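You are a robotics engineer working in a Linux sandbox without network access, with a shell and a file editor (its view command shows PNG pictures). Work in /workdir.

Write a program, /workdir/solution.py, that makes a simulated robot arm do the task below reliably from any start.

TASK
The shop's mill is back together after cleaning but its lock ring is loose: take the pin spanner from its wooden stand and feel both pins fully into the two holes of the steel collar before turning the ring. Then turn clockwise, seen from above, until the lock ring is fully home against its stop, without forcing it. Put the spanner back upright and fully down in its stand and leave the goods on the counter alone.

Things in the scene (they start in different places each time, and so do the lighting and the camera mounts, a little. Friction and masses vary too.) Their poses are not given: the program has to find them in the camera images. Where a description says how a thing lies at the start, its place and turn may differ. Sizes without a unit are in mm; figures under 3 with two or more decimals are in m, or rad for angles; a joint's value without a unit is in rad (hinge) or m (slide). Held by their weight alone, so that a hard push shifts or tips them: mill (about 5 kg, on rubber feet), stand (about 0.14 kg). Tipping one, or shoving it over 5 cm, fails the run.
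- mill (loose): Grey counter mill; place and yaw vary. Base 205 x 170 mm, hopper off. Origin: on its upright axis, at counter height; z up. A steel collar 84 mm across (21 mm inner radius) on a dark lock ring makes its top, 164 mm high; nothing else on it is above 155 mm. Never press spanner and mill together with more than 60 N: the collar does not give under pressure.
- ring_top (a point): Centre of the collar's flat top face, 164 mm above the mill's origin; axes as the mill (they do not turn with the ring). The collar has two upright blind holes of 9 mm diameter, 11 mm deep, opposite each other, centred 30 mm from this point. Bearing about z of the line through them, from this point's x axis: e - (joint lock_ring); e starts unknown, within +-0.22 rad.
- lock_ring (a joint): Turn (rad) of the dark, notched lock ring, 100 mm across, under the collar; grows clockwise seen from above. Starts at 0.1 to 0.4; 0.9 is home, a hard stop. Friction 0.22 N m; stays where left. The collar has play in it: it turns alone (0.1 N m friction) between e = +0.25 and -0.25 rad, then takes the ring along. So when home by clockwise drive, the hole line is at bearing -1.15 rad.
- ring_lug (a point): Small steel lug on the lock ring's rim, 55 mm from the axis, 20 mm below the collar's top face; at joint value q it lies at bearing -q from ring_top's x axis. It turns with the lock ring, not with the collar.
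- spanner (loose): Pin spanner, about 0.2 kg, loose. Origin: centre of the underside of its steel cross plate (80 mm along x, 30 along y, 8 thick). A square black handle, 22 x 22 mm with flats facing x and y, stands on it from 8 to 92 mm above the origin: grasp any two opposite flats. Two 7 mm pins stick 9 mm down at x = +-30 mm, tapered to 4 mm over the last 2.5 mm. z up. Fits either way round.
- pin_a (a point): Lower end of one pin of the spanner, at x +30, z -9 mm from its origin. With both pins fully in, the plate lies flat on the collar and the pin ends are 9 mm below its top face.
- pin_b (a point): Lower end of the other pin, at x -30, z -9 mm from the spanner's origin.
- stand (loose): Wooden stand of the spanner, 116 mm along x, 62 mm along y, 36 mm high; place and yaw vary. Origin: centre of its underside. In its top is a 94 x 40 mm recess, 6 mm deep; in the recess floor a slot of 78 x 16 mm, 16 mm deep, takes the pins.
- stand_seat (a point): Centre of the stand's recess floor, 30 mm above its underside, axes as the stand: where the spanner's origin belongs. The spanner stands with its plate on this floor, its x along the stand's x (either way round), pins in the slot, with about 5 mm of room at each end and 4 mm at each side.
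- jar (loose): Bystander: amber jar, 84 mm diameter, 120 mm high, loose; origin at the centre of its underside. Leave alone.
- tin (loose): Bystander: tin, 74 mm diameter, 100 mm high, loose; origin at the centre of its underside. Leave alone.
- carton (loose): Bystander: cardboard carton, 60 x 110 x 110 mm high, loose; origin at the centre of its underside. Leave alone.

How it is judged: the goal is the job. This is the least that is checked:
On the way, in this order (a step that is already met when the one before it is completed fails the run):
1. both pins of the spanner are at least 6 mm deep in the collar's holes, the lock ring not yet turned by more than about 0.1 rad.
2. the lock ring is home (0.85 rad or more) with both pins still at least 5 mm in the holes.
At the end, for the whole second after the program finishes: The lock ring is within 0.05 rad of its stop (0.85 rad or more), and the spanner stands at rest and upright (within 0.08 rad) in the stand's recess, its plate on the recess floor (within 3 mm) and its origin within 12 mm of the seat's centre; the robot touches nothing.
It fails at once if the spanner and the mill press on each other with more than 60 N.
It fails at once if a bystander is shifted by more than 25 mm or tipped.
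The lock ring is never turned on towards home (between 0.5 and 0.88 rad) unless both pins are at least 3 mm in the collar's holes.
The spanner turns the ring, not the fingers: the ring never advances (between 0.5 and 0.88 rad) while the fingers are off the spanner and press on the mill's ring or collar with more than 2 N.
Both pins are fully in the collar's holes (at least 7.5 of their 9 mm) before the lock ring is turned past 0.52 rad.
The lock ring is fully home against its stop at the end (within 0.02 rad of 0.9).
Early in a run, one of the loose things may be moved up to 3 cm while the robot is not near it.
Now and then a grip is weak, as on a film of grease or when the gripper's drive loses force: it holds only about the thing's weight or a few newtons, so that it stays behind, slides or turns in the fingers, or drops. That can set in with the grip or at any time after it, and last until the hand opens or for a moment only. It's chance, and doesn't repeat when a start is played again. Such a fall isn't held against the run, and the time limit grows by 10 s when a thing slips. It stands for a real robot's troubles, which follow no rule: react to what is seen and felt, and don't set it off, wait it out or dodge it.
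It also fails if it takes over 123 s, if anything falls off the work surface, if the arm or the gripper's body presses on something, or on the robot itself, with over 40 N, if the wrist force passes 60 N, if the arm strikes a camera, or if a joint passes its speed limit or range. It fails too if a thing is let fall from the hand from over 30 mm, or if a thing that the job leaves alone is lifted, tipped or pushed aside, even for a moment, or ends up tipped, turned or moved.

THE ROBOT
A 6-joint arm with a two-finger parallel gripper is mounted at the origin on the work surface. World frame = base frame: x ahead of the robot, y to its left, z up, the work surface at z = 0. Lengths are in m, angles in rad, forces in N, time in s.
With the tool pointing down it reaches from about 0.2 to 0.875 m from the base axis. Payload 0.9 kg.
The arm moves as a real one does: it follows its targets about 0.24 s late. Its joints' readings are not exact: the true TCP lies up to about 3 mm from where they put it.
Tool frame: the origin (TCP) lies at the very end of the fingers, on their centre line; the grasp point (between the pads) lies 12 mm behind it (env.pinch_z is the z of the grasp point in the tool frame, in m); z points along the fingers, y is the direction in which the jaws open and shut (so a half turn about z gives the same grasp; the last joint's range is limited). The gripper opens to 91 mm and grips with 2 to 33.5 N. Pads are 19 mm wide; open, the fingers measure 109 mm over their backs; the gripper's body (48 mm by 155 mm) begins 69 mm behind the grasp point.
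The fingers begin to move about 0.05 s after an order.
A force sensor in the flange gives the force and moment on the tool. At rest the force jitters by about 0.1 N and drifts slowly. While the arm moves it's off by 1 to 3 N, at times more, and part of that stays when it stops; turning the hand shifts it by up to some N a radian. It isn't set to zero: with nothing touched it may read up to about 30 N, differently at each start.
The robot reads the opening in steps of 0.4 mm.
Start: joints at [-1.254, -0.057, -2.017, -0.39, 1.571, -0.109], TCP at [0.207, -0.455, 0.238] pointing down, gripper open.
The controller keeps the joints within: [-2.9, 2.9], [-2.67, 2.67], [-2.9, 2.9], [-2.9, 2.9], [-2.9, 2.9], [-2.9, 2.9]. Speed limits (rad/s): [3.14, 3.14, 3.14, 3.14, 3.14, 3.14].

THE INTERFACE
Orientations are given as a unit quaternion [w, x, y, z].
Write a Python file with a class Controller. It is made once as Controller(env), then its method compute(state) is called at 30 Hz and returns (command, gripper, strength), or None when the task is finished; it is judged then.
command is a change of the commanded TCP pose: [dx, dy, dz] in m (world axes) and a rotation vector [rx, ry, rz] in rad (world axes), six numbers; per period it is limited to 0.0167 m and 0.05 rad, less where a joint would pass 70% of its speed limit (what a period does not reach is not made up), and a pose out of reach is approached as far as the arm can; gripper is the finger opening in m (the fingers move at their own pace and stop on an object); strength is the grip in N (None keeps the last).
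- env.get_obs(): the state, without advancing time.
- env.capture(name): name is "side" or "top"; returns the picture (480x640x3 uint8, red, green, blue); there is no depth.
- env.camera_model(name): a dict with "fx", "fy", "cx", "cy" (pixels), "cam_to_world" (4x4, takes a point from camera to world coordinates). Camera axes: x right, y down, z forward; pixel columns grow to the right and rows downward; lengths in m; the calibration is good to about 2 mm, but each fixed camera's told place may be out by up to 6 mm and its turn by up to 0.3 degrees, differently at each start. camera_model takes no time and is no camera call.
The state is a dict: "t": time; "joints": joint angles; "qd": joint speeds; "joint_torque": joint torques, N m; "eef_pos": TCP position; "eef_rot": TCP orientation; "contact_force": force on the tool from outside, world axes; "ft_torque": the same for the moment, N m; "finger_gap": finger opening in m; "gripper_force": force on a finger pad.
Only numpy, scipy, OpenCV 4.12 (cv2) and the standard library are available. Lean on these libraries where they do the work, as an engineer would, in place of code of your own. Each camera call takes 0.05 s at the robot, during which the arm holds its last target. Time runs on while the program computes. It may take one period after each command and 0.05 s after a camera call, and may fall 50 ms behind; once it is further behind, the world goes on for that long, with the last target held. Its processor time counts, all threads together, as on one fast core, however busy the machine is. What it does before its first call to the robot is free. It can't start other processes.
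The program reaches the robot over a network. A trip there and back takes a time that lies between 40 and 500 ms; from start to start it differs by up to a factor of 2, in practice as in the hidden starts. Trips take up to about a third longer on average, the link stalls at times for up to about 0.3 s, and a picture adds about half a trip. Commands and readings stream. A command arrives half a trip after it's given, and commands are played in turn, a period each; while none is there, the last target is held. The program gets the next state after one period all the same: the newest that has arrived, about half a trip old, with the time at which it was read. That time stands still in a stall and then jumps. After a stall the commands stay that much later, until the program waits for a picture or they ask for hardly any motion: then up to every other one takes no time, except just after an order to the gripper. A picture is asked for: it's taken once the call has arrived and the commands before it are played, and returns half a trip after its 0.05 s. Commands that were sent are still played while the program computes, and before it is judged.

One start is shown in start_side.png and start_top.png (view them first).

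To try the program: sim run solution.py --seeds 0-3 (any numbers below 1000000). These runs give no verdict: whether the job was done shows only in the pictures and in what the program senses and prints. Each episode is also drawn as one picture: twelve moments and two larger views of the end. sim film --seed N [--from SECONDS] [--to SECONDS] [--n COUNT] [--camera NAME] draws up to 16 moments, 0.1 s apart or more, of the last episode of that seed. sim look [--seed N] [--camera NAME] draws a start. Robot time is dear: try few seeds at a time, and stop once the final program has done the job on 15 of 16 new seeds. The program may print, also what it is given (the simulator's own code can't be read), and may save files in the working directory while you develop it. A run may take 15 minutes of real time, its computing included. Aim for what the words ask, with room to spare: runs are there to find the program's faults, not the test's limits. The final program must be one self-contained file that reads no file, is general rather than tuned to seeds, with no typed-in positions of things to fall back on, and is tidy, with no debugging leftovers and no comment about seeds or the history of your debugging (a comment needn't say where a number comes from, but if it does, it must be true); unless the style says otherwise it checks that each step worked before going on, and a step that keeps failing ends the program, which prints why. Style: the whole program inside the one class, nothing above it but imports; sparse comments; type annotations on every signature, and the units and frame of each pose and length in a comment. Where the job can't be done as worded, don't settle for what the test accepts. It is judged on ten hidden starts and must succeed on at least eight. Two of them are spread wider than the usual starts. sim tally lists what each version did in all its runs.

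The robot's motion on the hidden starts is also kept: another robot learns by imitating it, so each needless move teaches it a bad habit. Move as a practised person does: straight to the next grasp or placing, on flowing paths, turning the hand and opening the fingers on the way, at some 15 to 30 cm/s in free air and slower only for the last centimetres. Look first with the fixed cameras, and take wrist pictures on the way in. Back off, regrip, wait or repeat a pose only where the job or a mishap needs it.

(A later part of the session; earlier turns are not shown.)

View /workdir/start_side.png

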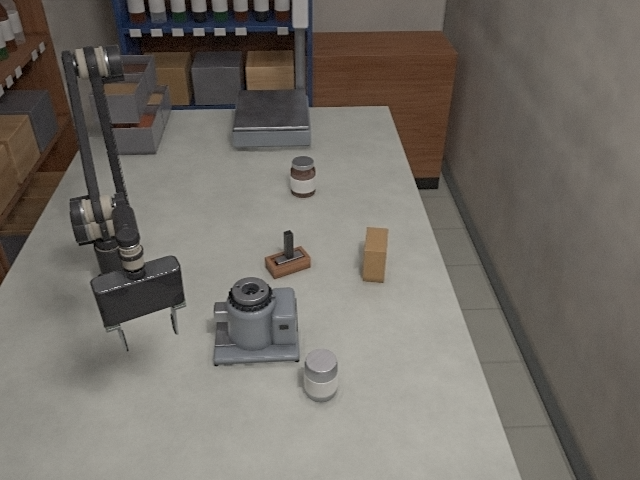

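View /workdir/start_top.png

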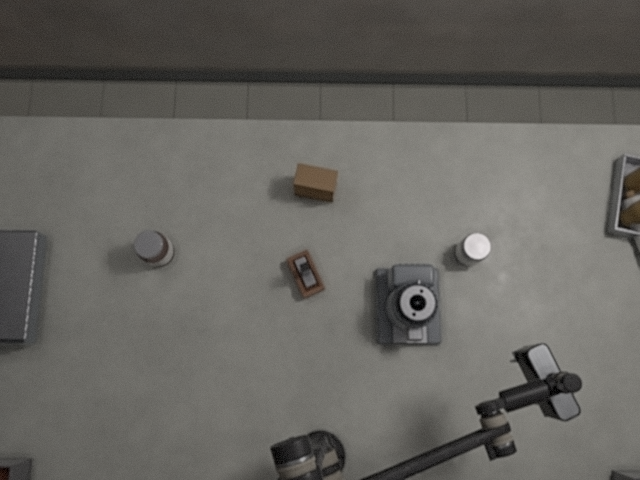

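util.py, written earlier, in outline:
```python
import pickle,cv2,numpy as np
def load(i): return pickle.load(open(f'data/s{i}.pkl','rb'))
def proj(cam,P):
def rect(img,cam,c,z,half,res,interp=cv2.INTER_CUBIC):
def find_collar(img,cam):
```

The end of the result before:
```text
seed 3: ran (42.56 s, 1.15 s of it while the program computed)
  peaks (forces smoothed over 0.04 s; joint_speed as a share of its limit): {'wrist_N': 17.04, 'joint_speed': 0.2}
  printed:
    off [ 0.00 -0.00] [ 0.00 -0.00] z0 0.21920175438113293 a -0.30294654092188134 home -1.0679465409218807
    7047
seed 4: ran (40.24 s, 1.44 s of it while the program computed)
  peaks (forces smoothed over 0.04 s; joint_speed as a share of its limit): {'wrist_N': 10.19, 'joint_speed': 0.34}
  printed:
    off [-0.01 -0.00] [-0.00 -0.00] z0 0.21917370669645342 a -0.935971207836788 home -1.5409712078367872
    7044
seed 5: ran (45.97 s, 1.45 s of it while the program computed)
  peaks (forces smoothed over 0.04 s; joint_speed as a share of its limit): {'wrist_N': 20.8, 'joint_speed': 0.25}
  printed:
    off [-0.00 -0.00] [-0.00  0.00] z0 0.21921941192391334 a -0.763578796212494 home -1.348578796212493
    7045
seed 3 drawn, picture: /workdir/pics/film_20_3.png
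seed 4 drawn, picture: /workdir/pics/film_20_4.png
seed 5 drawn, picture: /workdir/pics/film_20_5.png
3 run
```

```bash
cd /workdir; cat > v4.py <<'E'
from util import *
import sys
from scipy.spatial.transform import Rotation as Ro
np.set_printoptions(precision=1,suppress=True,linewidth=220,floatmode='fixed')
d=pickle.load(open(sys.argv[1],'rb')); f0=None
for i,(st,p,q,tag) in enumerate(d['log']):
    if tag not in sys.argv[3].split(','): continue
    if f0 is None: f0=st['contact_force'];t0=st['ft_torque'];p0=p*[1,1,0]
    if i%int(sys.argv[2]): continue
    R=Ro.from_quat(st['eef_rot'],scalar_first=True)
    print('%.2f'%st['t'],tag,(p-p0)*1e3,(st['eef_pos']-p0)*1e3,'%.3f'%Ro.from_quat(q).as_euler('xyz')[2],(R*Ro.from_quat(q).inv()).as_rotvec()*1e3,'F',st['contact_force']-f0,'T',(st['ft_torque']-t0)*100,'%.1f %.1f'%(st['finger_gap']*1e3,st['gripper_force']))
E
python3 v4.py data/e2_7047.pkl 5 miss,hold,slide,hold2,in,turn,stop,back,up;python3 v4.py data/e2_7044.pkl 6 miss,hold,slide,hold2,in,turn,stop,back,up
```

```bash
cd /workdir; python3 v4.py data/e2_7045.pkl 6 miss,hold,slide,hold2,in,turn,stop,back,up,seat
```

View /workdir/pics/film_20_3.png

```text
13.95 miss [  0.4   1.1 258.4] [ -0.1  -0.1 263.3] -0.303 [-0.1  0.1  0.3] F [-0.1  0.2  0.1] T [ 1.2 -0.2 -0.7] 21.8 33.4
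14.13 miss [  2.0   5.7 240.2] [ -0.1  -0.2 263.3] -0.303 [-0.0  0.0  0.1] F [-0.1  0.1  0.0] T [ 0.9  0.1 -0.2] 21.8 33.4
14.23 miss [  2.7   7.8 232.2] [ -0.1  -0.2 263.3] -0.303 [-0.0  0.0  0.1] F [ 0.0  0.2 -0.1] T [ 0.3  0.4 -0.3] 21.8 33.4
14.47 miss [  2.7   7.8 232.2] [  0.3   0.8 258.2] -0.303 [-1.1 -2.2 -1.0] F [-0.3 -0.0  1.3] T [-1.5  0.4 -0.4] 21.8 33.4
14.63 miss [  2.7   7.8 232.2] [  1.3   4.6 243.5] -0.303 [ 0.3  0.2 -1.0] F [-0.5 -0.7  0.1] T [ 0.4  0.3 -0.7] 21.8 33.4
14.78 miss [  2.7   7.8 232.1] [  2.4   7.9 235.4] -0.303 [2.4 0.1 1.2] F [-0.5 -0.9 -0.1] T [-0.4  0.5 -0.4] 21.8 33.4
14.93 miss [  2.7   7.8 231.4] [  3.1   8.9 233.3] -0.303 [ 2.9 -1.3  1.9] F [-0.7 -0.6  0.5] T [-0.3  0.4 -0.3] 21.8 33.4
14.93 miss [  2.7   7.8 230.7] [  3.1   8.9 233.3] -0.303 [ 2.9 -1.3  1.9] F [-0.7 -0.6  0.5] T [-0.3  0.4 -0.3] 21.8 33.4
15.30 miss [  2.7   7.8 230.1] [  2.7   7.7 232.3] -0.303 [-0.7  0.1  0.3] F [-0.5 -0.6  0.5] T [-0.3  0.0 -0.7] 21.8 33.4
15.44 miss [  2.7   7.8 229.4] [  2.7   7.8 232.1] -0.303 [-0.4  0.0  0.3] F [-0.6 -0.8  0.2] T [-0.4 -0.2 -1.1] 21.8 33.4
15.63 miss [  2.7   7.8 228.7] [  2.7   7.8 231.6] -0.303 [-0.2  0.0  0.3] F [-0.1 -0.4  0.6] T [-0.2  0.1 -0.8] 21.8 33.4
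15.79 miss [  2.7   7.8 228.1] [  2.7   7.8 231.0] -0.303 [-0.0  0.0  0.2] F [ 0.1 -0.3  0.4] T [-0.4 -0.2 -0.1] 21.8 33.4
15.94 miss [  2.7   7.8 227.4] [  2.7   7.8 230.4] -0.303 [-0.1  0.0  0.1] F [-0.0 -0.5  0.3] T [-0.3 -0.4 -0.9] 21.8 33.4
16.12 miss [  2.7   7.8 226.7] [  2.7   7.7 229.6] -0.303 [-0.0  0.0  0.0] F [-0.1 -0.6  0.3] T [-0.6 -0.3 -1.1] 21.8 33.4
16.30 miss [  2.7   7.8 226.1] [  2.7   7.7 228.9] -0.303 [-0.0  0.0 -0.0] F [-0.1 -0.6  0.9] T [-0.5 -0.2 -0.5] 21.8 33.4
16.47 miss [  2.7   7.8 225.4] [  2.8   7.7 228.6] -0.303 [-0.3 -0.7 -0.0] F [-0.6 -0.3  1.5] T [ 0.9  2.7 -1.2] 21.8 33.4
16.63 miss [  2.7   7.8 224.7] [  3.1   7.5 228.5] -0.303 [-0.9 -2.0 -0.0] F [-0.9 -0.2  3.0] T [ 4.5  9.5 -0.3] 21.8 33.4
16.80 hold [  2.7   7.8 224.2] [  3.4   7.4 228.4] -0.303 [-2.3 -2.8  0.5] F [-1.0 -0.0  4.5] T [ 8.2 19.3 -1.2] 21.8 33.4
16.97 hold [  2.7   7.8 224.2] [  3.7   7.3 228.3] -0.303 [-2.6 -4.2  0.3] F [-1.7  0.0  7.7] T [11.0 31.0 -1.1] 21.8 33.4
17.12 hold [  2.7   7.8 224.2] [  4.0   7.2 228.3] -0.303 [-3.0 -5.5  0.3] F [-1.7 -0.1  9.1] T [12.8 37.8 -1.0] 21.8 33.4
17.29 hold [  2.7   7.8 224.2] [  4.4   7.1 228.2] -0.303 [-3.6 -6.8  0.3] F [-1.8  0.3 10.1] T [16.5 43.7 -0.7] 21.8 33.4
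17.46 hold [  2.7   7.8 224.2] [  4.6   7.0 228.2] -0.303 [-4.0 -7.8  0.3] F [-2.0  0.4 10.8] T [18.3 46.2 -0.8] 21.8 33.4
17.62 hold [  2.7   7.8 224.2] [  4.7   7.0 228.2] -0.303 [-4.2 -8.1  0.3] F [-2.1  0.5 11.0] T [18.9 48.4 -0.6] 21.8 33.4
17.77 hold [  2.7   7.8 224.2] [  4.7   7.0 228.2] -0.303 [-4.2 -8.2  0.3] F [-2.0  0.6 11.1] T [19.5 49.2 -0.6] 21.8 33.4
17.94 hold [  2.7   7.8 224.2] [  4.7   7.0 228.2] -0.303 [-4.2 -8.2  0.3] F [-2.0  0.6 11.1] T [19.1 49.7 -0.2] 21.8 33.4
18.12 hold [  2.7   7.8 224.2] [  4.7   7.0 228.2] -0.303 [-4.2 -8.2  0.3] F [-2.2  0.7 11.0] T [20.0 49.7 -1.4] 21.8 33.4
18.25 slide [  2.7   7.7 224.2] [  4.7   7.0 228.2] -0.303 [-4.2 -8.2  0.3] F [-2.0  0.5 11.0] T [19.6 50.0 -1.1] 21.8 33.4
18.43 slide [  2.6   7.2 224.2] [  4.7   7.0 228.2] -0.303 [-4.2 -8.2  0.3] F [-1.9  0.7 11.2] T [19.5 49.8 -0.9] 21.8 33.4
18.60 slide [  2.4   6.8 224.2] [  4.7   7.0 228.2] -0.303 [-4.2 -8.2  0.3] F [-2.1  0.6 11.1] T [19.9 50.0 -0.9] 21.8 33.4
18.80 slide [  2.3   6.3 224.2] [  4.7   6.9 228.2] -0.303 [-3.9 -8.3  0.3] F [-2.2  0.8 11.2] T [22.6 49.6 -0.2] 21.8 33.4
18.96 slide [  2.1   5.8 224.2] [  4.7   6.8 228.2] -0.303 [-2.9 -8.8  0.3] F [-1.8  0.8 11.0] T [21.1 46.3 -0.6] 21.8 33.4
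19.12 slide [  2.0   5.3 224.2] [  4.7   6.7 228.2] -0.303 [-1.4 -9.5  0.3] F [-2.2  0.8 11.1] T [24.1 52.0 -0.4] 21.8 33.4
19.29 slide [  1.8   4.8 224.2] [  4.7   6.6 228.2] -0.303 [  0.2 -10.2   0.3] F [-2.1  0.3 11.0] T [22.8 50.2 -0.5] 21.8 33.4
19.47 slide [  1.7   4.4 224.2] [  4.7   6.4 228.2] -0.303 [  1.7 -10.9   0.4] F [-1.7  0.9 11.1] T [28.0 44.1 -0.3] 21.8 33.4
19.63 slide [  1.5   3.9 224.2] [  4.7   6.3 228.2] -0.303 [  2.5 -11.3   0.5] F [-1.2  1.0 10.8] T [34.9 34.7 -0.2] 21.8 33.4
19.76 slide [  1.4   3.4 224.2] [  4.7   6.1 228.2] -0.303 [  2.9 -11.6   0.5] F [-0.6  0.8 10.6] T [36.0 25.7 -0.6] 21.8 33.4
19.97 slide [  1.2   2.9 224.2] [  4.7   5.6 228.2] -0.303 [  3.2 -12.1   0.7] F [-0.7  1.2 10.8] T [36.6 13.6 -0.4] 21.8 33.4
20.13 slide [  1.1   2.5 224.2] [  4.5   5.2 228.2] -0.303 [  3.2 -12.2   0.6] F [-0.2  1.1 10.3] T [33.8  9.7 -0.2] 21.8 33.4
20.28 slide [  0.9   2.0 224.2] [  4.4   4.7 228.2] -0.303 [  3.2 -12.2   0.6] F [-0.1  0.9 10.1] T [33.2  8.8 -0.1] 21.8 33.4
20.46 slide [  0.8   1.5 224.2] [  4.3   4.2 228.2] -0.303 [  3.3 -12.2   1.4] F [0.1 1.1 9.8] T [34.6  8.6  0.0] 21.8 33.4
20.63 hold2 [  0.6   1.1 224.2] [  4.1   3.7 228.1] -0.303 [  3.3 -12.1   2.0] F [-0.1  1.1  9.7] T [33.3  5.9  0.1] 21.8 33.4
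20.78 hold2 [  0.6   1.1 224.2] [  4.0   3.3 228.1] -0.303 [  3.3 -12.1   2.6] F [-0.3  0.7  9.8] T [33.8  4.3 -0.4] 21.8 33.4
20.94 hold2 [  0.6   1.1 224.2] [  3.8   2.9 228.1] -0.303 [  3.3 -12.0   3.2] F [0.0 1.3 9.6] T [32.6  2.6  0.1] 21.8 33.4
21.13 hold2 [  0.6   1.1 224.2] [  3.7   2.4 228.0] -0.303 [  3.3 -11.9   3.1] F [0.1 1.1 9.5] T [30.9  1.7 -0.0] 21.8 33.4
21.27 hold2 [  0.6   1.1 224.2] [  3.6   2.3 228.0] -0.303 [  3.4 -11.9   3.2] F [0.1 1.1 9.2] T [34.1  0.6 -0.2] 21.8 33.4
21.44 hold2 [  0.6   1.1 224.2] [  3.6   2.3 228.0] -0.303 [  3.4 -11.9   3.2] F [-0.1  1.1  9.5] T [33.7  0.7  0.3] 21.8 33.4
21.62 in [  0.6   1.1 224.0] [  3.6   2.3 228.0] -0.303 [  3.4 -11.9   3.2] F [-0.1  0.9  9.2] T [33.7  0.9 -0.1] 21.8 33.4
21.77 in [  0.6   1.1 223.2] [  3.6   2.3 228.0] -0.303 [  3.4 -11.9   3.2] F [-0.1  1.1  9.6] T [34.0  0.3  0.2] 21.8 33.4
21.97 in [  0.6   1.1 222.4] [  3.6   2.3 228.0] -0.303 [  3.4 -11.9   3.2] F [0.2 1.2 9.5] T [33.6  0.9  0.4] 21.8 33.4
22.11 in [  0.6   1.1 221.5] [  3.7   2.3 228.0] -0.303 [  3.3 -12.2   3.2] F [ 0.1  1.0 10.1] T [37.1  7.8  0.0] 21.8 33.4
22.29 in [  0.6   1.1 220.7] [  3.8   2.2 227.9] -0.303 [  2.8 -13.0   3.2] F [-1.6  1.4 12.0] T [41.8 33.1  0.7] 21.8 33.4
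22.40 in [  0.6   1.1 219.9] [  4.0   2.0 227.9] -0.303 [  2.2 -13.9   3.0] F [-2.0  1.3 12.5] T [37.0 40.7 -0.1] 21.8 33.4
22.63 in [  0.6   1.1 219.0] [  4.5   1.5 227.9] -0.303 [  0.6 -16.1   2.9] F [-1.9  1.2 14.7] T [37.0 54.0  0.7] 21.8 33.4
22.77 in [  0.6   1.1 218.2] [  4.8   1.3 227.9] -0.303 [ -0.3 -17.3   2.8] F [-2.1  1.4 15.6] T [39.8 64.3  0.2] 21.8 33.4
22.96 in [  0.6   1.1 217.4] [  5.3   1.0 227.9] -0.303 [ -1.3 -19.3   0.7] F [-2.5  1.3 17.5] T [44.0 72.4  0.6] 21.8 33.4
23.13 in [  0.6   1.1 217.4] [  5.7   0.8 227.8] -0.303 [ -2.2 -21.1   0.2] F [-2.7  1.4 18.4] T [45.0 78.4  0.2] 21.8 33.5
23.30 in [  0.6   1.1 217.4] [  6.0   0.7 227.8] -0.303 [ -2.9 -22.8   0.7] F [-2.4  1.7 19.1] T [53.3 80.3  1.1] 21.8 33.5
23.47 in [  0.6   1.1 217.4] [  6.0   0.7 227.8] -0.303 [ -3.5 -24.3   0.9] F [-2.6  2.1 18.5] T [52.5 73.8  0.9] 21.8 33.5
23.63 in [  0.6   1.1 217.4] [  6.1   0.7 227.8] -0.303 [ -3.9 -25.0   0.2] F [-2.5  1.6 19.1] T [50.0 75.5 -0.8] 21.8 33.5
23.75 in [  0.6   1.1 217.4] [  6.1   0.7 227.8] -0.303 [ -4.0 -25.1   0.2] F [-2.6  1.8 19.0] T [49.3 75.9 -0.4] 21.8 33.5
23.92 in [  0.6   1.1 217.4] [  6.1   0.7 227.8] -0.303 [ -4.0 -25.1   0.2] F [-2.5  1.9 19.1] T [49.7 77.0 -0.7] 21.8 33.5
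25.06 turn [  0.6   1.1 218.1] [  6.1   0.7 227.8] -0.303 [ -4.0 -25.2   0.2] F [-2.6  2.0 18.9] T [49.1 76.1 -0.5] 21.8 33.5
25.22 turn [  0.6   1.1 219.1] [  6.1   0.7 227.8] -0.303 [ -4.0 -25.2   0.2] F [-2.2  1.7 18.8] T [49.4 76.4 -0.7] 21.8 33.5
25.43 turn [  0.6   1.1 219.2] [  6.1   0.7 227.8] -0.333 [ -4.4 -25.1  30.2] F [-2.7  1.8 19.0] T [49.9 76.1  0.1] 21.8 33.5
25.60 turn [  0.6   1.1 219.2] [  6.0   0.7 227.8] -0.383 [ -4.9 -24.7  80.2] F [-2.0  1.4 18.8] T [41.3 59.1 -0.3] 21.8 33.5
25.77 turn [  0.6   1.1 219.2] [  6.0   0.7 227.8] -0.433 [ -4.9 -23.5 129.9] F [-1.5  1.3 19.0] T [39.8 56.6  0.3] 21.8 33.5
25.93 turn [  0.6   1.1 219.2] [  6.5   0.3 227.9] -0.483 [ -6.1 -24.0 154.9] F [-1.1  0.3 19.1] T [23.1 45.5  5.1] 21.8 33.5
26.08 turn [  0.6   1.1 219.2] [  6.7  -0.0 227.9] -0.533 [ -6.7 -23.7 167.5] F [-1.2  0.6 17.3] T [12.5 26.9  5.8] 21.8 33.5
26.27 turn [  0.6   1.1 219.2] [  6.6  -0.2 227.9] -0.583 [ -7.2 -23.4 166.7] F [-0.4  0.2 18.3] T [11.8 24.0  5.6] 21.8 33.5
26.41 turn [  0.6   1.1 219.2] [  6.5  -0.3 227.9] -0.633 [ -7.8 -23.1 175.1] F [ 0.3 -0.3 18.1] T [11.0 24.1  5.0] 21.8 33.5
26.60 turn [  0.6   1.1 219.2] [  6.5  -0.4 227.9] -0.683 [ -8.2 -22.9 167.8] F [-0.0 -0.5 18.7] T [11.5 23.3  6.2] 21.8 33.5
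26.75 turn [  0.6   1.1 219.2] [  6.4  -0.5 227.9] -0.733 [ -8.5 -22.7 172.9] F [-0.0 -0.2 18.0] T [11.8 23.8  5.8] 21.8 33.5
26.93 turn [  0.6   1.1 219.2] [  6.4  -0.6 227.9] -0.783 [ -8.6 -22.6 167.8] F [ 0.0 -0.1 17.7] T [12.5 23.7  7.0] 21.8 33.5
27.07 turn [  0.6   1.1 219.2] [  6.4  -0.7 227.9] -0.833 [ -8.1 -22.9 174.7] F [-0.6 -0.6 17.7] T [12.0 23.7  6.4] 21.8 33.5
27.25 turn [  0.6   1.1 219.2] [  6.3  -1.1 227.8] -0.883 [ -6.3 -23.7 170.4] F [-0.4  0.5 16.8] T [16.1 26.4  6.5] 21.8 33.5
27.43 turn [  0.6   1.1 219.2] [  6.2  -1.3 227.9] -0.933 [ -6.7 -23.6 167.7] F [-0.4 -0.2 17.3] T [13.8 25.7  6.9] 21.8 33.5
27.59 turn [  0.6   1.1 219.2] [  6.2  -1.3 227.9] -0.983 [ -6.8 -23.7 167.7] F [ 0.3 -0.6 16.9] T [10.2 19.6  6.2] 21.8 33.5
27.73 turn [  0.6   1.1 219.2] [  6.2  -1.3 227.9] -1.025 [ -6.8 -23.7 169.7] F [ 0.4 -1.1 18.5] T [ 9.5 17.2  7.5] 21.8 33.5
27.91 turn [  0.6   1.1 219.2] [  6.2  -1.3 227.9] -1.035 [ -6.2 -23.9 124.7] F [ 0.3 -0.1 17.4] T [ 8.8 16.0  7.8] 21.8 33.5
28.09 turn [  0.6   1.1 219.2] [  6.3  -1.3 227.9] -1.045 [ -5.6 -24.0  79.7] F [-0.0 -0.6 17.5] T [ 9.0 14.4  7.2] 21.8 33.5
28.23 turn [  0.6   1.1 219.2] [  6.3  -1.3 227.9] -1.055 [ -5.2 -24.1  55.0] F [ 0.1 -1.0 17.0] T [ 8.5 12.2  7.3] 21.8 33.5
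28.40 turn [  0.6   1.1 219.2] [  6.3  -1.3 227.9] -1.065 [ -5.0 -24.2  41.2] F [ 0.3 -0.5 17.7] T [ 9.2 11.6  7.7] 21.8 33.5
28.57 turn [  0.6   1.1 219.2] [  6.3  -1.3 227.9] -1.075 [ -5.0 -24.2  37.6] F [ 0.5 -0.2 17.4] T [ 8.4 11.4  8.1] 21.8 33.5
28.74 turn [  0.6   1.1 219.2] [  6.3  -1.3 227.9] -1.085 [ -5.0 -24.2  36.9] F [-0.0 -0.5 17.5] T [ 8.9 11.5  7.5] 21.8 33.5
28.93 turn [  0.6   1.1 219.2] [  6.3  -1.3 227.9] -1.095 [ -4.9 -24.2  35.3] F [-0.0 -0.5 17.3] T [ 8.0 10.7  7.8] 21.8 33.5
29.05 turn [  0.6   1.1 219.2] [  6.3  -1.3 227.9] -1.105 [ -5.0 -24.2  38.3] F [ 0.0 -0.3 17.5] T [ 8.2 10.9  7.4] 21.8 33.5
29.22 turn [  0.6   1.1 219.2] [  6.3  -1.3 227.9] -1.115 [ -5.0 -24.2  38.3] F [ 0.1 -0.4 17.6] T [ 7.6 10.5  8.3] 21.8 33.5
29.39 turn [  0.6   1.1 219.2] [  6.3  -1.3 227.9] -1.125 [ -5.0 -24.2  37.8] F [-0.3 -0.4 18.0] T [ 7.3 10.2  7.7] 21.8 33.5
29.60 turn [  0.6   1.1 219.2] [  6.3  -1.3 227.9] -1.135 [ -4.9 -24.2  35.3] F [ 0.2 -0.4 17.5] T [7.8 9.5 8.7] 21.8 33.5
29.76 turn [  0.6   1.1 219.2] [  6.3  -1.3 227.9] -1.145 [ -4.9 -24.2  35.8] F [ 0.3 -0.3 17.7] T [7.6 9.0 9.0] 21.8 33.5
29.93 turn [  0.6   1.1 219.2] [  6.3  -1.3 227.9] -1.155 [ -4.9 -24.2  35.2] F [ 0.6 -0.4 18.0] T [7.2 9.5 7.5] 21.8 33.5
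30.07 turn [  0.6   1.1 219.2] [  6.3  -1.3 227.9] -1.165 [ -5.0 -24.2  36.8] F [ 0.2 -0.4 17.8] T [6.5 8.6 8.1] 21.8 33.5
30.26 turn [  0.6   1.1 219.2] [  6.3  -1.3 227.9] -1.175 [ -4.9 -24.2  35.8] F [-0.1 -0.5 18.0] T [6.2 8.3 8.2] 21.8 33.5
30.40 turn [  0.6   1.1 219.2] [  6.3  -1.3 227.9] -1.185 [ -5.0 -24.2  37.3] F [ 0.1 -0.8 18.0] T [6.4 8.1 8.3] 21.8 33.5
30.53 turn [  0.6   1.1 219.2] [  6.3  -1.3 227.9] -1.195 [ -5.0 -24.2  39.3] F [ 0.0 -0.9 17.4] T [6.6 8.5 8.1] 21.8 33.5
30.74 turn [  0.6   1.1 219.2] [  6.3  -1.3 227.9] -1.205 [ -5.0 -24.2  36.8] F [ 0.2 -0.5 17.6] T [6.1 7.6 7.9] 21.8 33.5
30.89 turn [  0.6   1.1 219.2] [  6.3  -1.3 227.9] -1.215 [ -5.0 -24.2  37.7] F [ 0.5 -0.6 17.8] T [6.5 7.7 6.7] 21.8 33.5
31.08 turn [  0.6   1.1 219.2] [  6.3  -1.3 227.9] -1.225 [ -5.0 -24.2  36.3] F [ 0.4 -0.6 17.7] T [5.6 7.3 8.2] 21.8 33.5
31.26 turn [  0.6   1.1 219.2] [  6.3  -1.3 227.9] -1.235 [ -5.0 -24.2  35.8] F [-0.1 -0.2 17.3] T [6.0 9.1 7.2] 21.8 33.5
31.43 turn [  0.6   1.1 219.2] [  6.3  -1.3 227.9] -1.245 [ -5.0 -24.2  35.3] F [ 0.1 -0.3 17.6] T [ 6.8 11.1  8.7] 21.8 33.5
31.59 turn [  0.6   1.1 219.2] [  6.3  -1.3 227.9] -1.255 [ -5.0 -24.2  35.8] F [ 0.4 -0.4 17.7] T [5.2 7.7 7.7] 21.8 33.5
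31.75 turn [  0.6   1.1 219.2] [  6.3  -1.3 227.9] -1.265 [ -5.0 -24.2  36.3] F [ 0.5 -0.8 17.5] T [5.2 6.3 8.3] 21.8 33.5
31.93 stop [  0.6   1.1 219.2] [  6.3  -1.3 227.9] -1.269 [ -4.9 -24.2  29.3] F [ 0.2 -0.8 17.1] T [5.5 4.8 8.5] 21.8 33.5
32.06 stop [  0.6   1.1 219.2] [  6.3  -1.3 227.9] -1.269 [ -4.8 -24.2  21.8] F [ 0.2 -0.2 17.5] T [5.0 4.7 7.6] 21.8 33.5
32.24 stop [  0.6   1.1 219.2] [  6.3  -1.3 227.9] -1.269 [ -4.7 -24.3  10.8] F [ 0.5 -0.6 17.3] T [4.7 5.5 7.0] 21.8 33.5
32.42 stop [  0.6   1.1 219.2] [  6.3  -1.3 227.9] -1.269 [ -4.6 -24.3   3.4] F [-0.0 -0.7 17.5] T [4.4 6.1 6.6] 21.8 33.5
32.59 stop [  0.6   1.1 219.2] [  6.3  -1.3 227.9] -1.269 [ -4.5 -24.3   1.5] F [-0.1 -0.7 17.3] T [3.9 5.5 8.0] 21.8 33.5
32.75 stop [  0.6   1.1 219.2] [  6.3  -1.3 227.9] -1.269 [ -4.5 -24.3   0.9] F [-0.1 -0.4 17.6] T [4.2 6.0 6.1] 21.8 33.5
32.91 back [  0.6   1.1 219.2] [  6.3  -1.3 227.9] -1.260 [ -4.4 -24.3  -8.5] F [ 0.1 -0.6 17.5] T [3.8 4.9 6.3] 21.8 33.5
33.05 back [  0.6   1.1 219.2] [  6.3  -1.3 227.9] -1.225 [ -4.0 -24.4 -43.6] F [-0.0 -0.8 17.5] T [3.9 5.5 5.7] 21.8 33.5
33.27 back [  0.6   1.1 219.2] [  6.3  -1.3 227.9] -1.209 [ -3.8 -24.4 -59.2] F [ 0.1 -0.5 17.3] T [4.0 5.7 5.6] 21.8 33.5
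33.43 back [  0.6   1.1 219.2] [  6.3  -1.3 227.9] -1.209 [ -3.9 -24.4 -51.5] F [ 0.1 -0.8 17.3] T [ 6.4  4.2 -6.1] 21.8 33.5
33.60 back [  0.6   1.1 219.2] [  6.3  -1.3 227.9] -1.209 [ -4.2 -24.4 -25.7] F [ 0.3 -0.6 17.3] T [ 7.5  2.6 -6.6] 21.8 33.5
33.76 up [  0.6   1.1 219.6] [  6.3  -1.3 227.9] -1.209 [ -4.3 -24.4 -10.4] F [ 0.6 -0.4 17.4] T [ 8.5  1.3 -5.8] 21.8 33.5
33.89 up [  0.6   1.1 229.6] [  6.3  -1.3 227.9] -1.209 [ -4.4 -24.4  -6.0] F [ 0.0 -0.3 17.1] T [ 8.9  2.2 -6.4] 21.8 33.5
34.10 up [  0.6   1.1 246.4] [  6.3  -1.3 227.9] -1.209 [ -4.4 -24.3  -4.3] F [ 0.2 -0.2 17.4] T [ 9.1  2.2 -6.8] 21.8 33.5
34.26 up [  0.6   1.1 260.3] [  5.5  -1.0 228.1] -1.209 [ -2.9 -21.0  -2.9] F [ 2.3 -1.1 11.9] T [-13.1 -40.8   0.3] 21.8 33.5
34.42 up [  1.3   2.3 263.2] [  0.8   0.1 228.5] -1.205 [-0.7 -0.5 -3.6] F [ 0.1 -1.6  2.6] T [-26.7  -5.8   9.6] 21.8 33.5
34.57 up [  7.9  14.7 263.2] [ -1.7   1.2 235.2] -1.163 [  4.2   9.8 -45.9] F [ 1.1 -1.1 -1.0] T [ 0.3 -0.3  0.7] 21.8 33.5
34.74 up [ 20.3  38.0 263.2] [ -0.0   0.6 252.8] -1.085 [   1.3    2.8 -124.7] F [ 0.6 -0.8 -0.3] T [-0.2 -2.1  0.5] 21.8 33.5
34.91 up [ 36.8  69.0 263.2] [  0.7   1.3 260.4] -0.981 [   0.0    1.0 -226.5] F [ 0.6 -0.7  0.7] T [-2.2 -0.1 -0.1] 21.8 33.5
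35.10 up [ 55.6 104.5 263.2] [  5.6  10.6 263.4] -0.862 [  -0.6   -1.1 -315.3] F [-0.0 -1.2  1.2] T [-4.7  0.9  0.4] 21.8 33.5
35.27 up [ 75.2 141.2 263.2] [ 15.5  29.5 263.4] -0.739 [  -0.1    0.6 -375.7] F [ 0.1 -0.6 -0.6] T [-3.7  2.0 -0.6] 21.8 33.5
35.42 up [ 93.7 176.0 263.2] [ 28.6  53.7 263.4] -0.622 [  -0.1    0.9 -411.1] F [-0.3 -0.1  0.7] T [-3.2  0.6  0.0] 21.8 33.5
35.59 up [109.5 205.7 263.2] [ 47.0  87.8 263.5] -0.523 [   0.0    0.9 -395.6] F [-0.3 -0.9  1.1] T [-1.2 -0.4  0.6] 21.8 33.5
35.73 up [120.9 227.1 263.2] [ 63.2 117.9 263.6] -0.451 [   0.1    1.0 -365.8] F [ 1.1 -2.0  0.1] T [ 0.2 -0.5 -0.6] 21.8 33.5
35.92 up [126.2 236.9 263.2] [ 83.9 157.6 263.6] -0.418 [   1.3    1.1 -266.0] F [-0.3  1.6  0.5] T [ 0.1 -1.1  0.1] 21.8 33.5
37.12 up [126.3 237.2 254.1] [126.3 237.1 263.3] -0.417 [ 0.1 -0.0 -0.2] F [-0.1 -0.6  0.0] T [ 0.2  0.4 -0.2] 21.8 33.5
37.26 up [126.3 237.2 223.5] [126.2 237.1 263.3] -0.417 [ 0.0 -0.0 -0.1] F [ 0.1 -0.5  0.3] T [-0.4 -0.4 -0.6] 21.8 33.5
37.39 up [126.3 237.2 182.3] [126.3 237.2 263.3] -0.417 [ 0.0  0.0 -0.0] F [ 0.1 -0.4  0.6] T [ 0.5  0.3 -0.7] 21.8 33.5
37.61 up [126.3 237.2 142.4] [127.4 237.3 256.3] -0.417 [ 0.3 -3.5  0.0] F [-0.5 -1.0  0.9] T [-0.2  0.2 -0.4] 21.8 33.5
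37.76 up [126.3 237.2 115.3] [127.4 237.3 235.9] -0.417 [ 0.2 -2.3  0.0] F [ 1.0 -0.2  1.3] T [ 0.8 -0.1 -1.1] 21.8 33.5
13.21 miss [  1.3   2.9 247.7] [ -0.1  -0.3 263.3] -0.936 [ 0.1  0.1 -0.3] F [ 0.0  0.2 -0.0] T [1.0 0.2 0.1] 21.8 33.5
13.42 miss [  2.6   5.9 232.2] [ -0.1  -0.1 262.9] -0.936 [-0.1  0.4 -0.1] F [-0.6  0.5 -0.0] T [-1.3  4.3 -0.2] 21.8 33.5
13.61 miss [  2.6   5.9 232.2] [  2.0   1.6 254.1] -0.936 [ 0.8 -2.7 -1.1] F [-0.0  1.1 -0.5] T [ 1.6 -0.4 -0.5] 21.8 33.5
13.81 miss [  2.6   5.9 232.2] [  2.4   3.8 237.4] -0.936 [-0.8  1.2 -1.7] F [ 0.2 -0.1 -0.7] T [ 0.3 -1.0 -0.1] 21.8 33.5
13.99 miss [  2.6   5.9 231.8] [  2.5   5.8 233.5] -0.936 [-0.0  0.0  0.2] F [0.2 0.6 0.1] T [ 1.7 -0.6 -0.8] 21.8 33.5
14.19 miss [  2.6   5.9 231.0] [  2.1   7.0 232.7] -0.936 [ 0.2 -0.4  2.1] F [0.2 0.6 0.2] T [ 2.8  0.2 -0.2] 21.8 33.5
14.42 miss [  2.6   5.9 230.2] [  2.3   6.5 232.1] -0.936 [ 0.1 -0.2  1.0] F [0.3 0.5 0.1] T [ 1.2 -0.6 -0.8] 21.8 33.5
14.62 miss [  2.6   5.9 229.4] [  2.4   6.2 231.4] -0.936 [ 0.0 -0.1  0.6] F [0.1 0.4 0.5] T [ 2.4 -0.4 -0.3] 21.8 33.5
14.80 miss [  2.6   5.9 228.6] [  2.5   6.0 230.6] -0.936 [ 0.0 -0.0  0.2] F [0.2 0.2 0.3] T [ 1.6 -0.4 -0.1] 21.8 33.5
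15.01 miss [  2.6   5.9 227.8] [  2.5   5.9 229.8] -0.936 [ 0.0 -0.0 -0.0] F [0.0 0.3 0.1] T [ 0.9 -0.5 -0.7] 21.8 33.5
15.22 miss [  2.6   5.9 227.0] [  2.5   5.9 229.0] -0.936 [ 0.0 -0.0 -0.0] F [-0.1  0.4 -0.0] T [ 1.0 -0.3 -0.2] 21.8 33.5
15.42 miss [  2.6   5.9 226.2] [  2.7   5.9 228.7] -0.936 [ 0.3 -1.0  2.0] F [-0.2  0.1  1.6] T [2.1 5.9 0.5] 21.8 33.5
15.62 miss [  2.6   5.9 225.4] [  3.0   6.0 228.5] -0.936 [ 0.8 -2.3  0.9] F [-0.5  0.0  2.9] T [ 1.6 14.9  1.1] 21.8 33.5
15.79 hold [  2.6   5.9 225.0] [  3.3   6.1 228.4] -0.936 [ 1.2 -3.6  0.4] F [-1.0  0.1  5.3] T [ 2.2 22.2 -0.3] 21.8 33.5
15.98 hold [  2.6   5.9 225.0] [  3.5   6.2 228.3] -0.936 [ 1.5 -4.8  0.2] F [-1.3 -0.2  7.8] T [-2.5 33.9 -1.2] 21.8 33.5
16.21 hold [  2.6   5.9 225.0] [  3.8   6.3 228.3] -0.936 [ 2.0 -6.1 -0.1] F [-2.0 -0.2  8.9] T [-3.6 40.2  0.1] 21.8 33.5
16.41 hold [  2.6   5.9 225.0] [  3.9   6.4 228.3] -0.936 [ 2.1 -6.4 -0.2] F [-1.8 -0.1  9.1] T [-4.7 42.6 -0.8] 21.8 33.5
16.61 hold [  2.6   5.9 225.0] [  3.9   6.4 228.3] -0.936 [ 2.1 -6.5 -0.2] F [-1.9 -0.3  9.2] T [-5.0 43.7 -0.5] 21.8 33.5
16.82 hold [  2.6   5.9 225.0] [  3.9   6.4 228.3] -0.936 [ 2.1 -6.5 -0.2] F [-1.9 -0.3  9.2] T [-5.3 44.3 -0.5] 21.8 33.5
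16.99 hold [  2.6   5.9 225.0] [  3.9   6.4 228.3] -0.936 [ 2.1 -6.5 -0.2] F [-1.9 -0.2  9.2] T [-5.1 44.5  0.0] 21.8 33.5
17.20 hold [  2.6   5.9 225.0] [  3.9   6.4 228.3] -0.936 [ 2.1 -6.5 -0.2] F [-2.0 -0.2  9.0] T [-5.6 44.3 -0.8] 21.8 33.5
17.42 slide [  2.1   5.6 225.0] [  3.9   6.4 228.3] -0.936 [ 2.1 -6.5 -0.2] F [-1.7 -0.4  9.1] T [-5.4 43.8 -0.4] 21.8 33.5
17.61 slide [  1.6   5.2 225.0] [  3.9   6.4 228.2] -0.936 [ 2.1 -6.5 -0.2] F [-1.7 -0.4  9.6] T [-5.5 44.2  0.1] 21.8 33.5
17.82 slide [  1.1   4.9 225.0] [  3.9   6.4 228.2] -0.936 [ 2.2 -6.8 -0.2] F [-1.9 -0.4 10.5] T [-7.2 48.6 -0.4] 21.8 33.5
18.00 slide [  0.6   4.5 225.0] [  3.8   6.3 228.2] -0.936 [ 2.4 -7.3 -0.2] F [-1.3  0.1 10.5] T [ 0.5 32.2 -0.3] 21.8 33.5
18.22 slide [  0.1   4.2 225.0] [  3.6   6.2 228.2] -0.936 [ 2.8 -8.1 -0.2] F [0.7 0.2 9.3] T [17.7 -7.8 -0.3] 21.8 33.5
18.40 slide [ -0.3   3.8 225.0] [  3.3   6.1 228.3] -0.936 [ 3.2 -8.4 -0.0] F [1.0 0.6 9.1] T [ 23.2 -23.4   0.3] 21.8 33.5
18.58 slide [ -0.8   3.5 225.0] [  2.8   5.9 228.2] -0.936 [ 3.2 -8.4  0.5] F [1.2 0.8 9.1] T [ 24.6 -22.7  -0.5] 21.8 33.5
18.81 slide [ -1.3   3.1 225.0] [  2.3   5.7 228.2] -0.936 [ 3.3 -8.3  0.7] F [1.3 0.8 8.7] T [ 27.7 -25.7  -0.3] 21.8 33.5
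18.98 slide [ -1.8   2.7 225.0] [  1.8   5.4 228.2] -0.936 [ 3.3 -8.2  0.8] F [1.2 0.8 8.9] T [ 27.6 -25.1  -0.1] 21.8 33.5
19.21 slide [ -2.3   2.4 225.0] [  1.2   5.0 228.1] -0.936 [ 3.3 -8.0  0.8] F [1.0 1.3 8.6] T [ 28.2 -26.7  -0.2] 21.8 33.5
19.42 slide [ -2.8   2.0 225.0] [  0.6   4.6 227.8] -0.936 [ 3.1 -7.5  1.0] F [1.0 1.4 8.0] T [ 24.4 -23.5   1.4] 21.8 33.5
19.59 hold2 [ -3.1   1.8 225.0] [ -3.1   3.6 222.7] -0.936 [ 0.9  4.5 -0.9] F [ 2.4  2.8 -0.1] T [ 58.5 -51.8  -3.8] 21.8 33.5
19.82 hold2 [ -3.1   1.8 225.0] [ -3.2   3.4 223.0] -0.936 [1.5 3.9 0.3] F [ 2.4  4.2 -0.8] T [ 81.7 -66.1  -6.7] 21.8 33.5
19.97 hold2 [ -3.1   1.8 225.0] [ -3.2   3.2 224.1] -0.936 [2.3 1.9 0.7] F [ 2.6  4.7 -0.9] T [ 99.1 -72.0  -6.5] 21.8 33.5
20.22 hold2 [ -3.1   1.8 225.0] [ -3.3   3.0 224.9] -0.936 [2.7 0.6 0.8] F [ 3.2  5.1 -1.3] T [111.0 -79.0  -4.8] 21.8 33.5
20.38 hold2 [ -3.1   1.8 225.0] [ -3.3   3.0 224.9] -0.936 [2.8 0.6 0.8] F [ 3.3  5.2 -1.6] T [112.4 -79.8  -5.0] 21.8 33.5
20.62 in [ -3.1   1.8 224.6] [ -3.3   3.0 224.9] -0.936 [2.8 0.6 0.8] F [ 3.3  4.9 -1.5] T [111.6 -79.9  -5.6] 21.8 33.5
20.81 in [ -3.1   1.8 223.6] [ -3.3   3.0 224.9] -0.936 [2.8 0.6 0.8] F [ 3.0  5.3 -1.5] T [112.0 -79.7  -4.9] 21.8 33.5
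21.02 in [ -3.1   1.8 222.6] [ -3.3   3.0 224.9] -0.936 [2.8 0.3 0.8] F [ 2.9  4.9 -0.9] T [108.9 -70.9  -5.2] 21.8 33.5
21.18 in [ -3.1   1.8 221.6] [ -3.2   2.9 224.8] -0.936 [ 2.8 -0.6  0.9] F [2.0 5.1 0.4] T [110.9 -53.1  -5.8] 21.8 33.5
21.38 in [ -3.1   1.8 220.6] [ -3.2   2.8 224.5] -0.936 [ 2.9 -1.7  0.8] F [1.8 5.3 0.9] T [118.7 -51.6  -5.7] 21.8 33.5
21.62 in [ -3.1   1.8 219.6] [ -3.2   2.8 224.1] -0.936 [ 3.3 -2.9  0.8] F [1.8 5.4 0.8] T [119.5 -49.6  -5.3] 21.8 33.5
21.80 in [ -3.1   1.8 218.6] [ -3.2   2.8 223.7] -0.936 [ 3.6 -3.6  0.8] F [1.8 5.6 1.3] T [119.5 -48.9  -5.4] 21.8 33.5
22.00 in [ -3.1   1.8 217.6] [ -3.2   2.8 222.7] -0.936 [ 3.7 -3.8  0.8] F [2.2 5.5 1.3] T [122.7 -50.0  -5.6] 21.8 33.5
22.20 in [ -3.1   1.8 216.6] [ -3.2   2.9 221.8] -0.936 [ 3.7 -3.8  0.8] F [2.2 5.5 1.0] T [124.6 -49.1  -6.0] 21.8 33.5
22.41 in [ -3.1   1.8 216.1] [ -3.1   2.9 220.8] -0.936 [ 3.7 -3.9  0.8] F [2.2 6.1 1.1] T [125.2 -49.4  -6.0] 21.8 33.5
22.60 in [ -3.1   1.8 216.1] [ -3.1   2.9 219.9] -0.936 [ 3.8 -3.9  0.8] F [2.1 5.6 1.0] T [125.3 -49.0  -6.7] 21.8 33.5
22.82 in [ -3.1   1.8 216.1] [ -3.0   2.9 219.6] -0.936 [ 3.9 -4.7  0.8] F [-0.0  5.1  4.3] T [110.3  -0.8  -5.9] 21.8 33.5
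22.99 in [ -3.1   1.8 216.1] [ -2.6   2.9 219.5] -0.936 [ 3.4 -5.5  0.9] F [-1.6  4.9  8.6] T [105.6  36.3  -5.7] 21.8 33.5
23.21 in [ -3.1   1.8 216.1] [ -2.6   2.9 219.5] -0.936 [ 3.4 -5.6  0.9] F [-1.9  4.8  8.8] T [103.9  41.0  -5.6] 21.8 33.5
24.19 turn [ -3.1   1.8 216.6] [ -2.6   2.9 219.5] -0.936 [ 3.4 -5.6  0.9] F [-1.6  4.6  8.8] T [104.1  41.6  -5.6] 21.8 33.5
24.38 turn [ -3.1   1.8 218.7] [ -2.6   2.9 219.5] -0.936 [ 3.4 -5.6  0.9] F [-1.8  4.5  8.9] T [103.7  42.0  -5.7] 21.8 33.5
24.60 turn [ -3.1   1.8 219.2] [ -2.6   2.9 219.5] -0.966 [ 3.3 -5.6 30.9] F [-1.9  4.8  8.8] T [103.9  41.7  -6.0] 21.8 33.5
24.78 turn [ -3.1   1.8 219.2] [ -2.7   2.9 219.5] -1.026 [ 2.9 -4.6 90.9] F [0.6 5.3 6.4] T [124.5 -15.6  -5.6] 21.8 33.5
25.01 turn [ -3.1   1.8 219.2] [ -2.9   2.8 219.6] -1.086 [  2.6  -2.9 133.3] F [2.5 6.0 3.8] T [152.9 -73.3  10.9] 21.8 33.5
25.21 turn [ -3.1   1.8 219.2] [ -2.9   2.9 219.6] -1.146 [  2.8  -2.8 144.3] F [4.4 8.4 2.5] T [ 175.1 -104.1   24.5] 21.8 33.6
25.40 turn [ -3.1   1.8 219.2] [ -2.9   2.9 219.6] -1.206 [  2.9  -2.9 148.6] F [4.2 8.4 1.4] T [ 183.4 -114.2   25.3] 21.8 33.6
25.58 turn [ -3.1   1.8 219.2] [ -2.9   3.0 219.6] -1.266 [  3.0  -2.9 153.9] F [4.8 8.6 1.5] T [ 189.3 -123.8   24.8] 21.8 33.6
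25.80 turn [ -3.1   1.8 219.2] [ -2.8   3.0 219.7] -1.326 [  3.2  -3.3 149.0] F [4.3 8.8 1.4] T [ 190.8 -126.0   26.0] 21.8 33.6
25.98 turn [ -3.1   1.8 219.2] [ -2.6   3.1 219.7] -1.386 [  3.3  -3.9 154.0] F [4.6 9.1 1.5] T [ 192.9 -128.7   25.5] 21.8 33.6
26.20 turn [ -3.1   1.8 219.2] [ -2.4   3.1 219.8] -1.446 [  3.4  -4.8 149.8] F [4.8 8.7 0.3] T [ 189.7 -137.9   25.8] 21.8 33.6
26.38 turn [ -3.1   1.8 219.2] [ -2.3   3.1 219.8] -1.498 [  3.4  -5.0 156.9] F [4.3 9.2 0.4] T [ 189.3 -145.1   25.9] 21.8 33.6
26.58 turn [ -3.1   1.8 219.2] [ -2.2   3.1 219.9] -1.510 [  3.4  -5.1 111.7] F [6.0 8.9 0.5] T [ 185.9 -155.2   26.4] 21.8 33.6
26.79 turn [ -3.1   1.8 219.2] [ -2.1   3.0 219.9] -1.522 [ 3.3 -5.3 63.9] F [5.9 8.7 0.7] T [ 174.0 -160.1   26.1] 21.8 33.6
26.98 turn [ -3.1   1.8 219.2] [ -2.1   3.0 220.0] -1.534 [ 3.3 -5.3 45.6] F [5.9 8.9 0.5] T [ 174.2 -163.2   25.8] 21.8 33.6
27.19 turn [ -3.1   1.8 219.2] [ -2.1   3.0 220.0] -1.546 [ 3.3 -5.3 39.6] F [6.1 9.4 0.7] T [ 175.3 -166.7   25.5] 21.8 33.6
27.38 turn [ -3.1   1.8 219.2] [ -2.1   2.9 220.0] -1.558 [ 3.0 -5.4 39.2] F [5.7 8.8 1.2] T [ 168.4 -155.7   24.6] 21.8 33.6
27.61 turn [ -3.1   1.8 219.2] [ -2.0   2.8 220.0] -1.570 [ 3.0 -5.5 37.6] F [5.4 8.6 0.7] T [ 171.6 -164.3   25.9] 21.8 33.6
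27.80 turn [ -3.1   1.8 219.2] [ -2.0   2.8 220.1] -1.582 [ 2.9 -5.6 38.0] F [5.7 8.8 0.9] T [ 169.3 -162.6   25.4] 21.8 33.6
28.01 turn [ -3.1   1.8 219.2] [ -1.9   2.7 220.1] -1.594 [ 2.7 -5.7 37.5] F [5.5 8.3 1.2] T [ 162.8 -153.7   25.6] 21.8 33.6
28.21 turn [ -3.1   1.8 219.2] [ -1.9   2.7 220.1] -1.606 [ 2.7 -5.7 37.4] F [5.4 8.4 0.9] T [ 163.5 -156.4   25.5] 21.8 33.6
28.38 turn [ -3.1   1.8 219.2] [ -1.9   2.7 220.1] -1.618 [ 2.6 -5.8 40.2] F [5.9 8.2 0.7] T [ 164.1 -161.7   34.7] 21.8 33.6
28.61 stop [ -3.1   1.8 219.2] [ -1.9   2.8 220.2] -1.620 [ 2.8 -5.9 30.5] F [5.6 8.6 1.2] T [ 169.4 -161.2   59.9] 21.8 33.7
28.80 stop [ -3.1   1.8 219.2] [ -1.9   2.7 220.2] -1.620 [ 2.4 -5.8 19.4] F [4.1 8.2 2.2] T [ 148.7 -118.3   63.4] 21.8 33.7
29.00 stop [ -3.1   1.8 219.2] [ -1.9   2.7 220.2] -1.620 [ 2.4 -5.7 13.7] F [4.0 8.2 2.6] T [ 148.6 -116.1   79.5] 21.8 33.8
29.17 stop [ -3.1   1.8 219.2] [ -1.9   2.7 220.2] -1.620 [ 2.4 -5.7 12.4] F [3.9 8.5 2.6] T [ 148.4 -116.1   82.6] 21.8 33.8
29.41 stop [ -3.1   1.8 219.2] [ -1.9   2.7 220.2] -1.620 [ 2.4 -5.7 12.0] F [4.0 8.1 2.6] T [ 149.5 -115.6   83.6] 21.8 33.8
29.58 back [ -3.1   1.8 219.2] [ -1.9   2.7 220.2] -1.597 [  2.5  -5.7 -10.6] F [3.8 8.3 2.7] T [ 148.5 -115.9   84.2] 21.8 33.8
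29.80 back [ -3.1   1.8 219.2] [ -1.9   2.7 220.2] -1.561 [  2.6  -5.6 -46.8] F [4.1 8.5 2.5] T [ 148.7 -115.7   84.0] 21.8 33.8
30.01 back [ -3.1   1.8 219.2] [ -1.9   2.7 220.2] -1.560 [  2.6  -5.7 -37.1] F [4.0 8.1 3.0] T [ 151.9 -118.9   46.1] 21.8 33.6
30.18 back [ -3.1   1.8 219.2] [ -2.1   2.6 220.1] -1.560 [  2.2  -4.8 -12.6] F [3.7 8.3 3.4] T [ 149.0 -105.6   15.7] 21.8 33.5
30.38 up [ -3.1   1.8 220.5] [ -2.3   2.6 220.0] -1.560 [ 2.0 -3.9  0.8] F [2.9 8.6 3.5] T [146.3 -85.6  12.6] 21.8 33.5
30.59 up [ -3.1   1.8 236.0] [ -2.3   2.6 220.0] -1.560 [ 1.9 -3.8  3.8] F [2.8 8.5 3.6] T [145.8 -80.2  10.2] 21.8 33.5
30.78 up [ -3.1   1.8 255.6] [ -2.4   2.5 220.1] -1.560 [ 1.6 -3.0  4.4] F [3.3 8.6 3.2] T [ 148.7 -100.7   13.0] 21.8 33.5
31.01 up [ -3.1   1.6 263.2] [ -2.9   0.8 226.4] -1.559 [-3.2  3.2  3.5] F [ 5.6  6.8 -2.7] T [ 131.5 -161.8   22.5] 21.8 33.6
31.19 up [ -3.5  -7.4 263.2] [ -3.5  -4.4 240.2] -1.537 [-14.1   8.0 -27.7] F [-0.2  0.5  0.2] T [1.5 1.4 2.1] 21.8 33.3
31.41 up [ -4.5 -28.3 263.2] [ -2.8  -0.6 258.3] -1.486 [ -1.9   1.7 -77.2] F [-0.8  1.5 -0.0] T [3.4 0.1 1.2] 21.8 33.3
31.60 up [ -5.9 -59.1 263.2] [ -3.5  -2.3 262.9] -1.410 [   0.6   -0.4 -134.7] F [-0.5  2.4 -0.5] T [8.9 1.2 2.0] 21.8 33.3
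31.78 up [ -7.8 -97.7 263.2] [ -3.8 -16.2 264.1] -1.315 [   0.8   -1.3 -196.0] F [-1.2  2.6 -0.4] T [7.0 1.5 2.1] 21.8 33.3
32.00 up [  -9.8 -142.1  263.2] [ -5.1 -44.1 264.0] -1.205 [   0.3    0.2 -237.7] F [0.3 1.1 0.5] T [7.4 1.2 1.5] 21.8 33.3
32.21 up [ -12.1 -190.3  263.2] [ -6.5 -80.5 264.1] -1.087 [   0.2   -0.0 -267.2] F [-0.3  1.8 -0.2] T [5.5 1.0 1.2] 21.8 33.3
32.39 up [ -14.5 -240.1  263.2] [  -8.1 -118.6  264.2] -0.964 [   0.2   -0.1 -296.6] F [ 0.0  1.3 -0.5] T [4.8 0.5 0.3] 21.8 33.3
32.58 up [ -16.8 -289.7  263.2] [ -10.0 -162.7  264.2] -0.842 [   0.1   -0.2 -310.3] F [-1.6  0.9  0.3] T [ 3.6 -0.4 -0.4] 21.8 33.3
32.80 up [ -19.0 -336.8  263.2] [ -12.3 -215.5  264.2] -0.725 [   0.0   -0.3 -296.4] F [0.1 1.8 1.3] T [ 3.1  0.7 -1.1] 21.8 33.3
32.98 up [ -21.0 -379.5  263.2] [ -14.5 -258.9  264.2] -0.620 [  -0.0   -0.4 -295.1] F [-1.9 -0.9  0.4] T [ 1.0 -4.1 -1.3] 21.8 33.3
33.19 up [ -22.7 -415.7  263.2] [ -18.4 -312.2  263.7] -0.531 [  -2.1    0.9 -257.2] F [ 0.2  1.3 -1.3] T [ 1.8 -1.2 -2.2] 21.8 33.3
33.40 up [ -24.0 -443.5  263.2] [ -21.1 -360.0  263.9] -0.463 [  -5.9    1.6 -211.2] F [ 0.5 -0.3 -1.6] T [-0.8 -2.6 -1.5] 21.8 33.3
33.59 up [ -24.8 -460.6  263.2] [ -23.0 -396.2  264.0] -0.420 [  -6.0    1.3 -163.2] F [-1.2  0.1 -1.0] T [-0.7 -3.6 -2.1] 21.8 33.3
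34.84 up [ -25.1 -465.4  262.6] [ -25.1 -465.4  263.3] -0.408 [-0.1  0.2  0.3] F [ 0.6  0.1 -0.3] T [ 0.2 -4.0 -3.3] 21.8 33.3
35.02 up [ -25.1 -465.4  237.6] [ -25.1 -465.4  263.3] -0.408 [-0.0  0.1  0.1] F [ 1.0  0.0 -0.4] T [ 0.2 -4.2 -3.1] 21.8 33.3
35.23 up [ -25.1 -465.4  190.8] [ -25.1 -465.5  263.1] -0.408 [0.1 0.2 0.1] F [ 0.6  0.2 -0.5] T [ 2.4  0.3 -2.9] 21.8 33.3
35.44 up [ -25.1 -465.4  142.4] [ -24.1 -466.1  249.0] -0.408 [-1.8 -2.9  0.1] F [ 0.5 -0.9  1.2] T [-0.4 -3.1 -3.6] 21.8 33.3
35.59 up [ -25.1 -465.4  112.4] [ -23.9 -466.1  221.9] -0.408 [-1.1 -1.8  0.4] F [2.2 0.4 0.7] T [-1.3 -4.0 -2.6] 21.8 33.3
```

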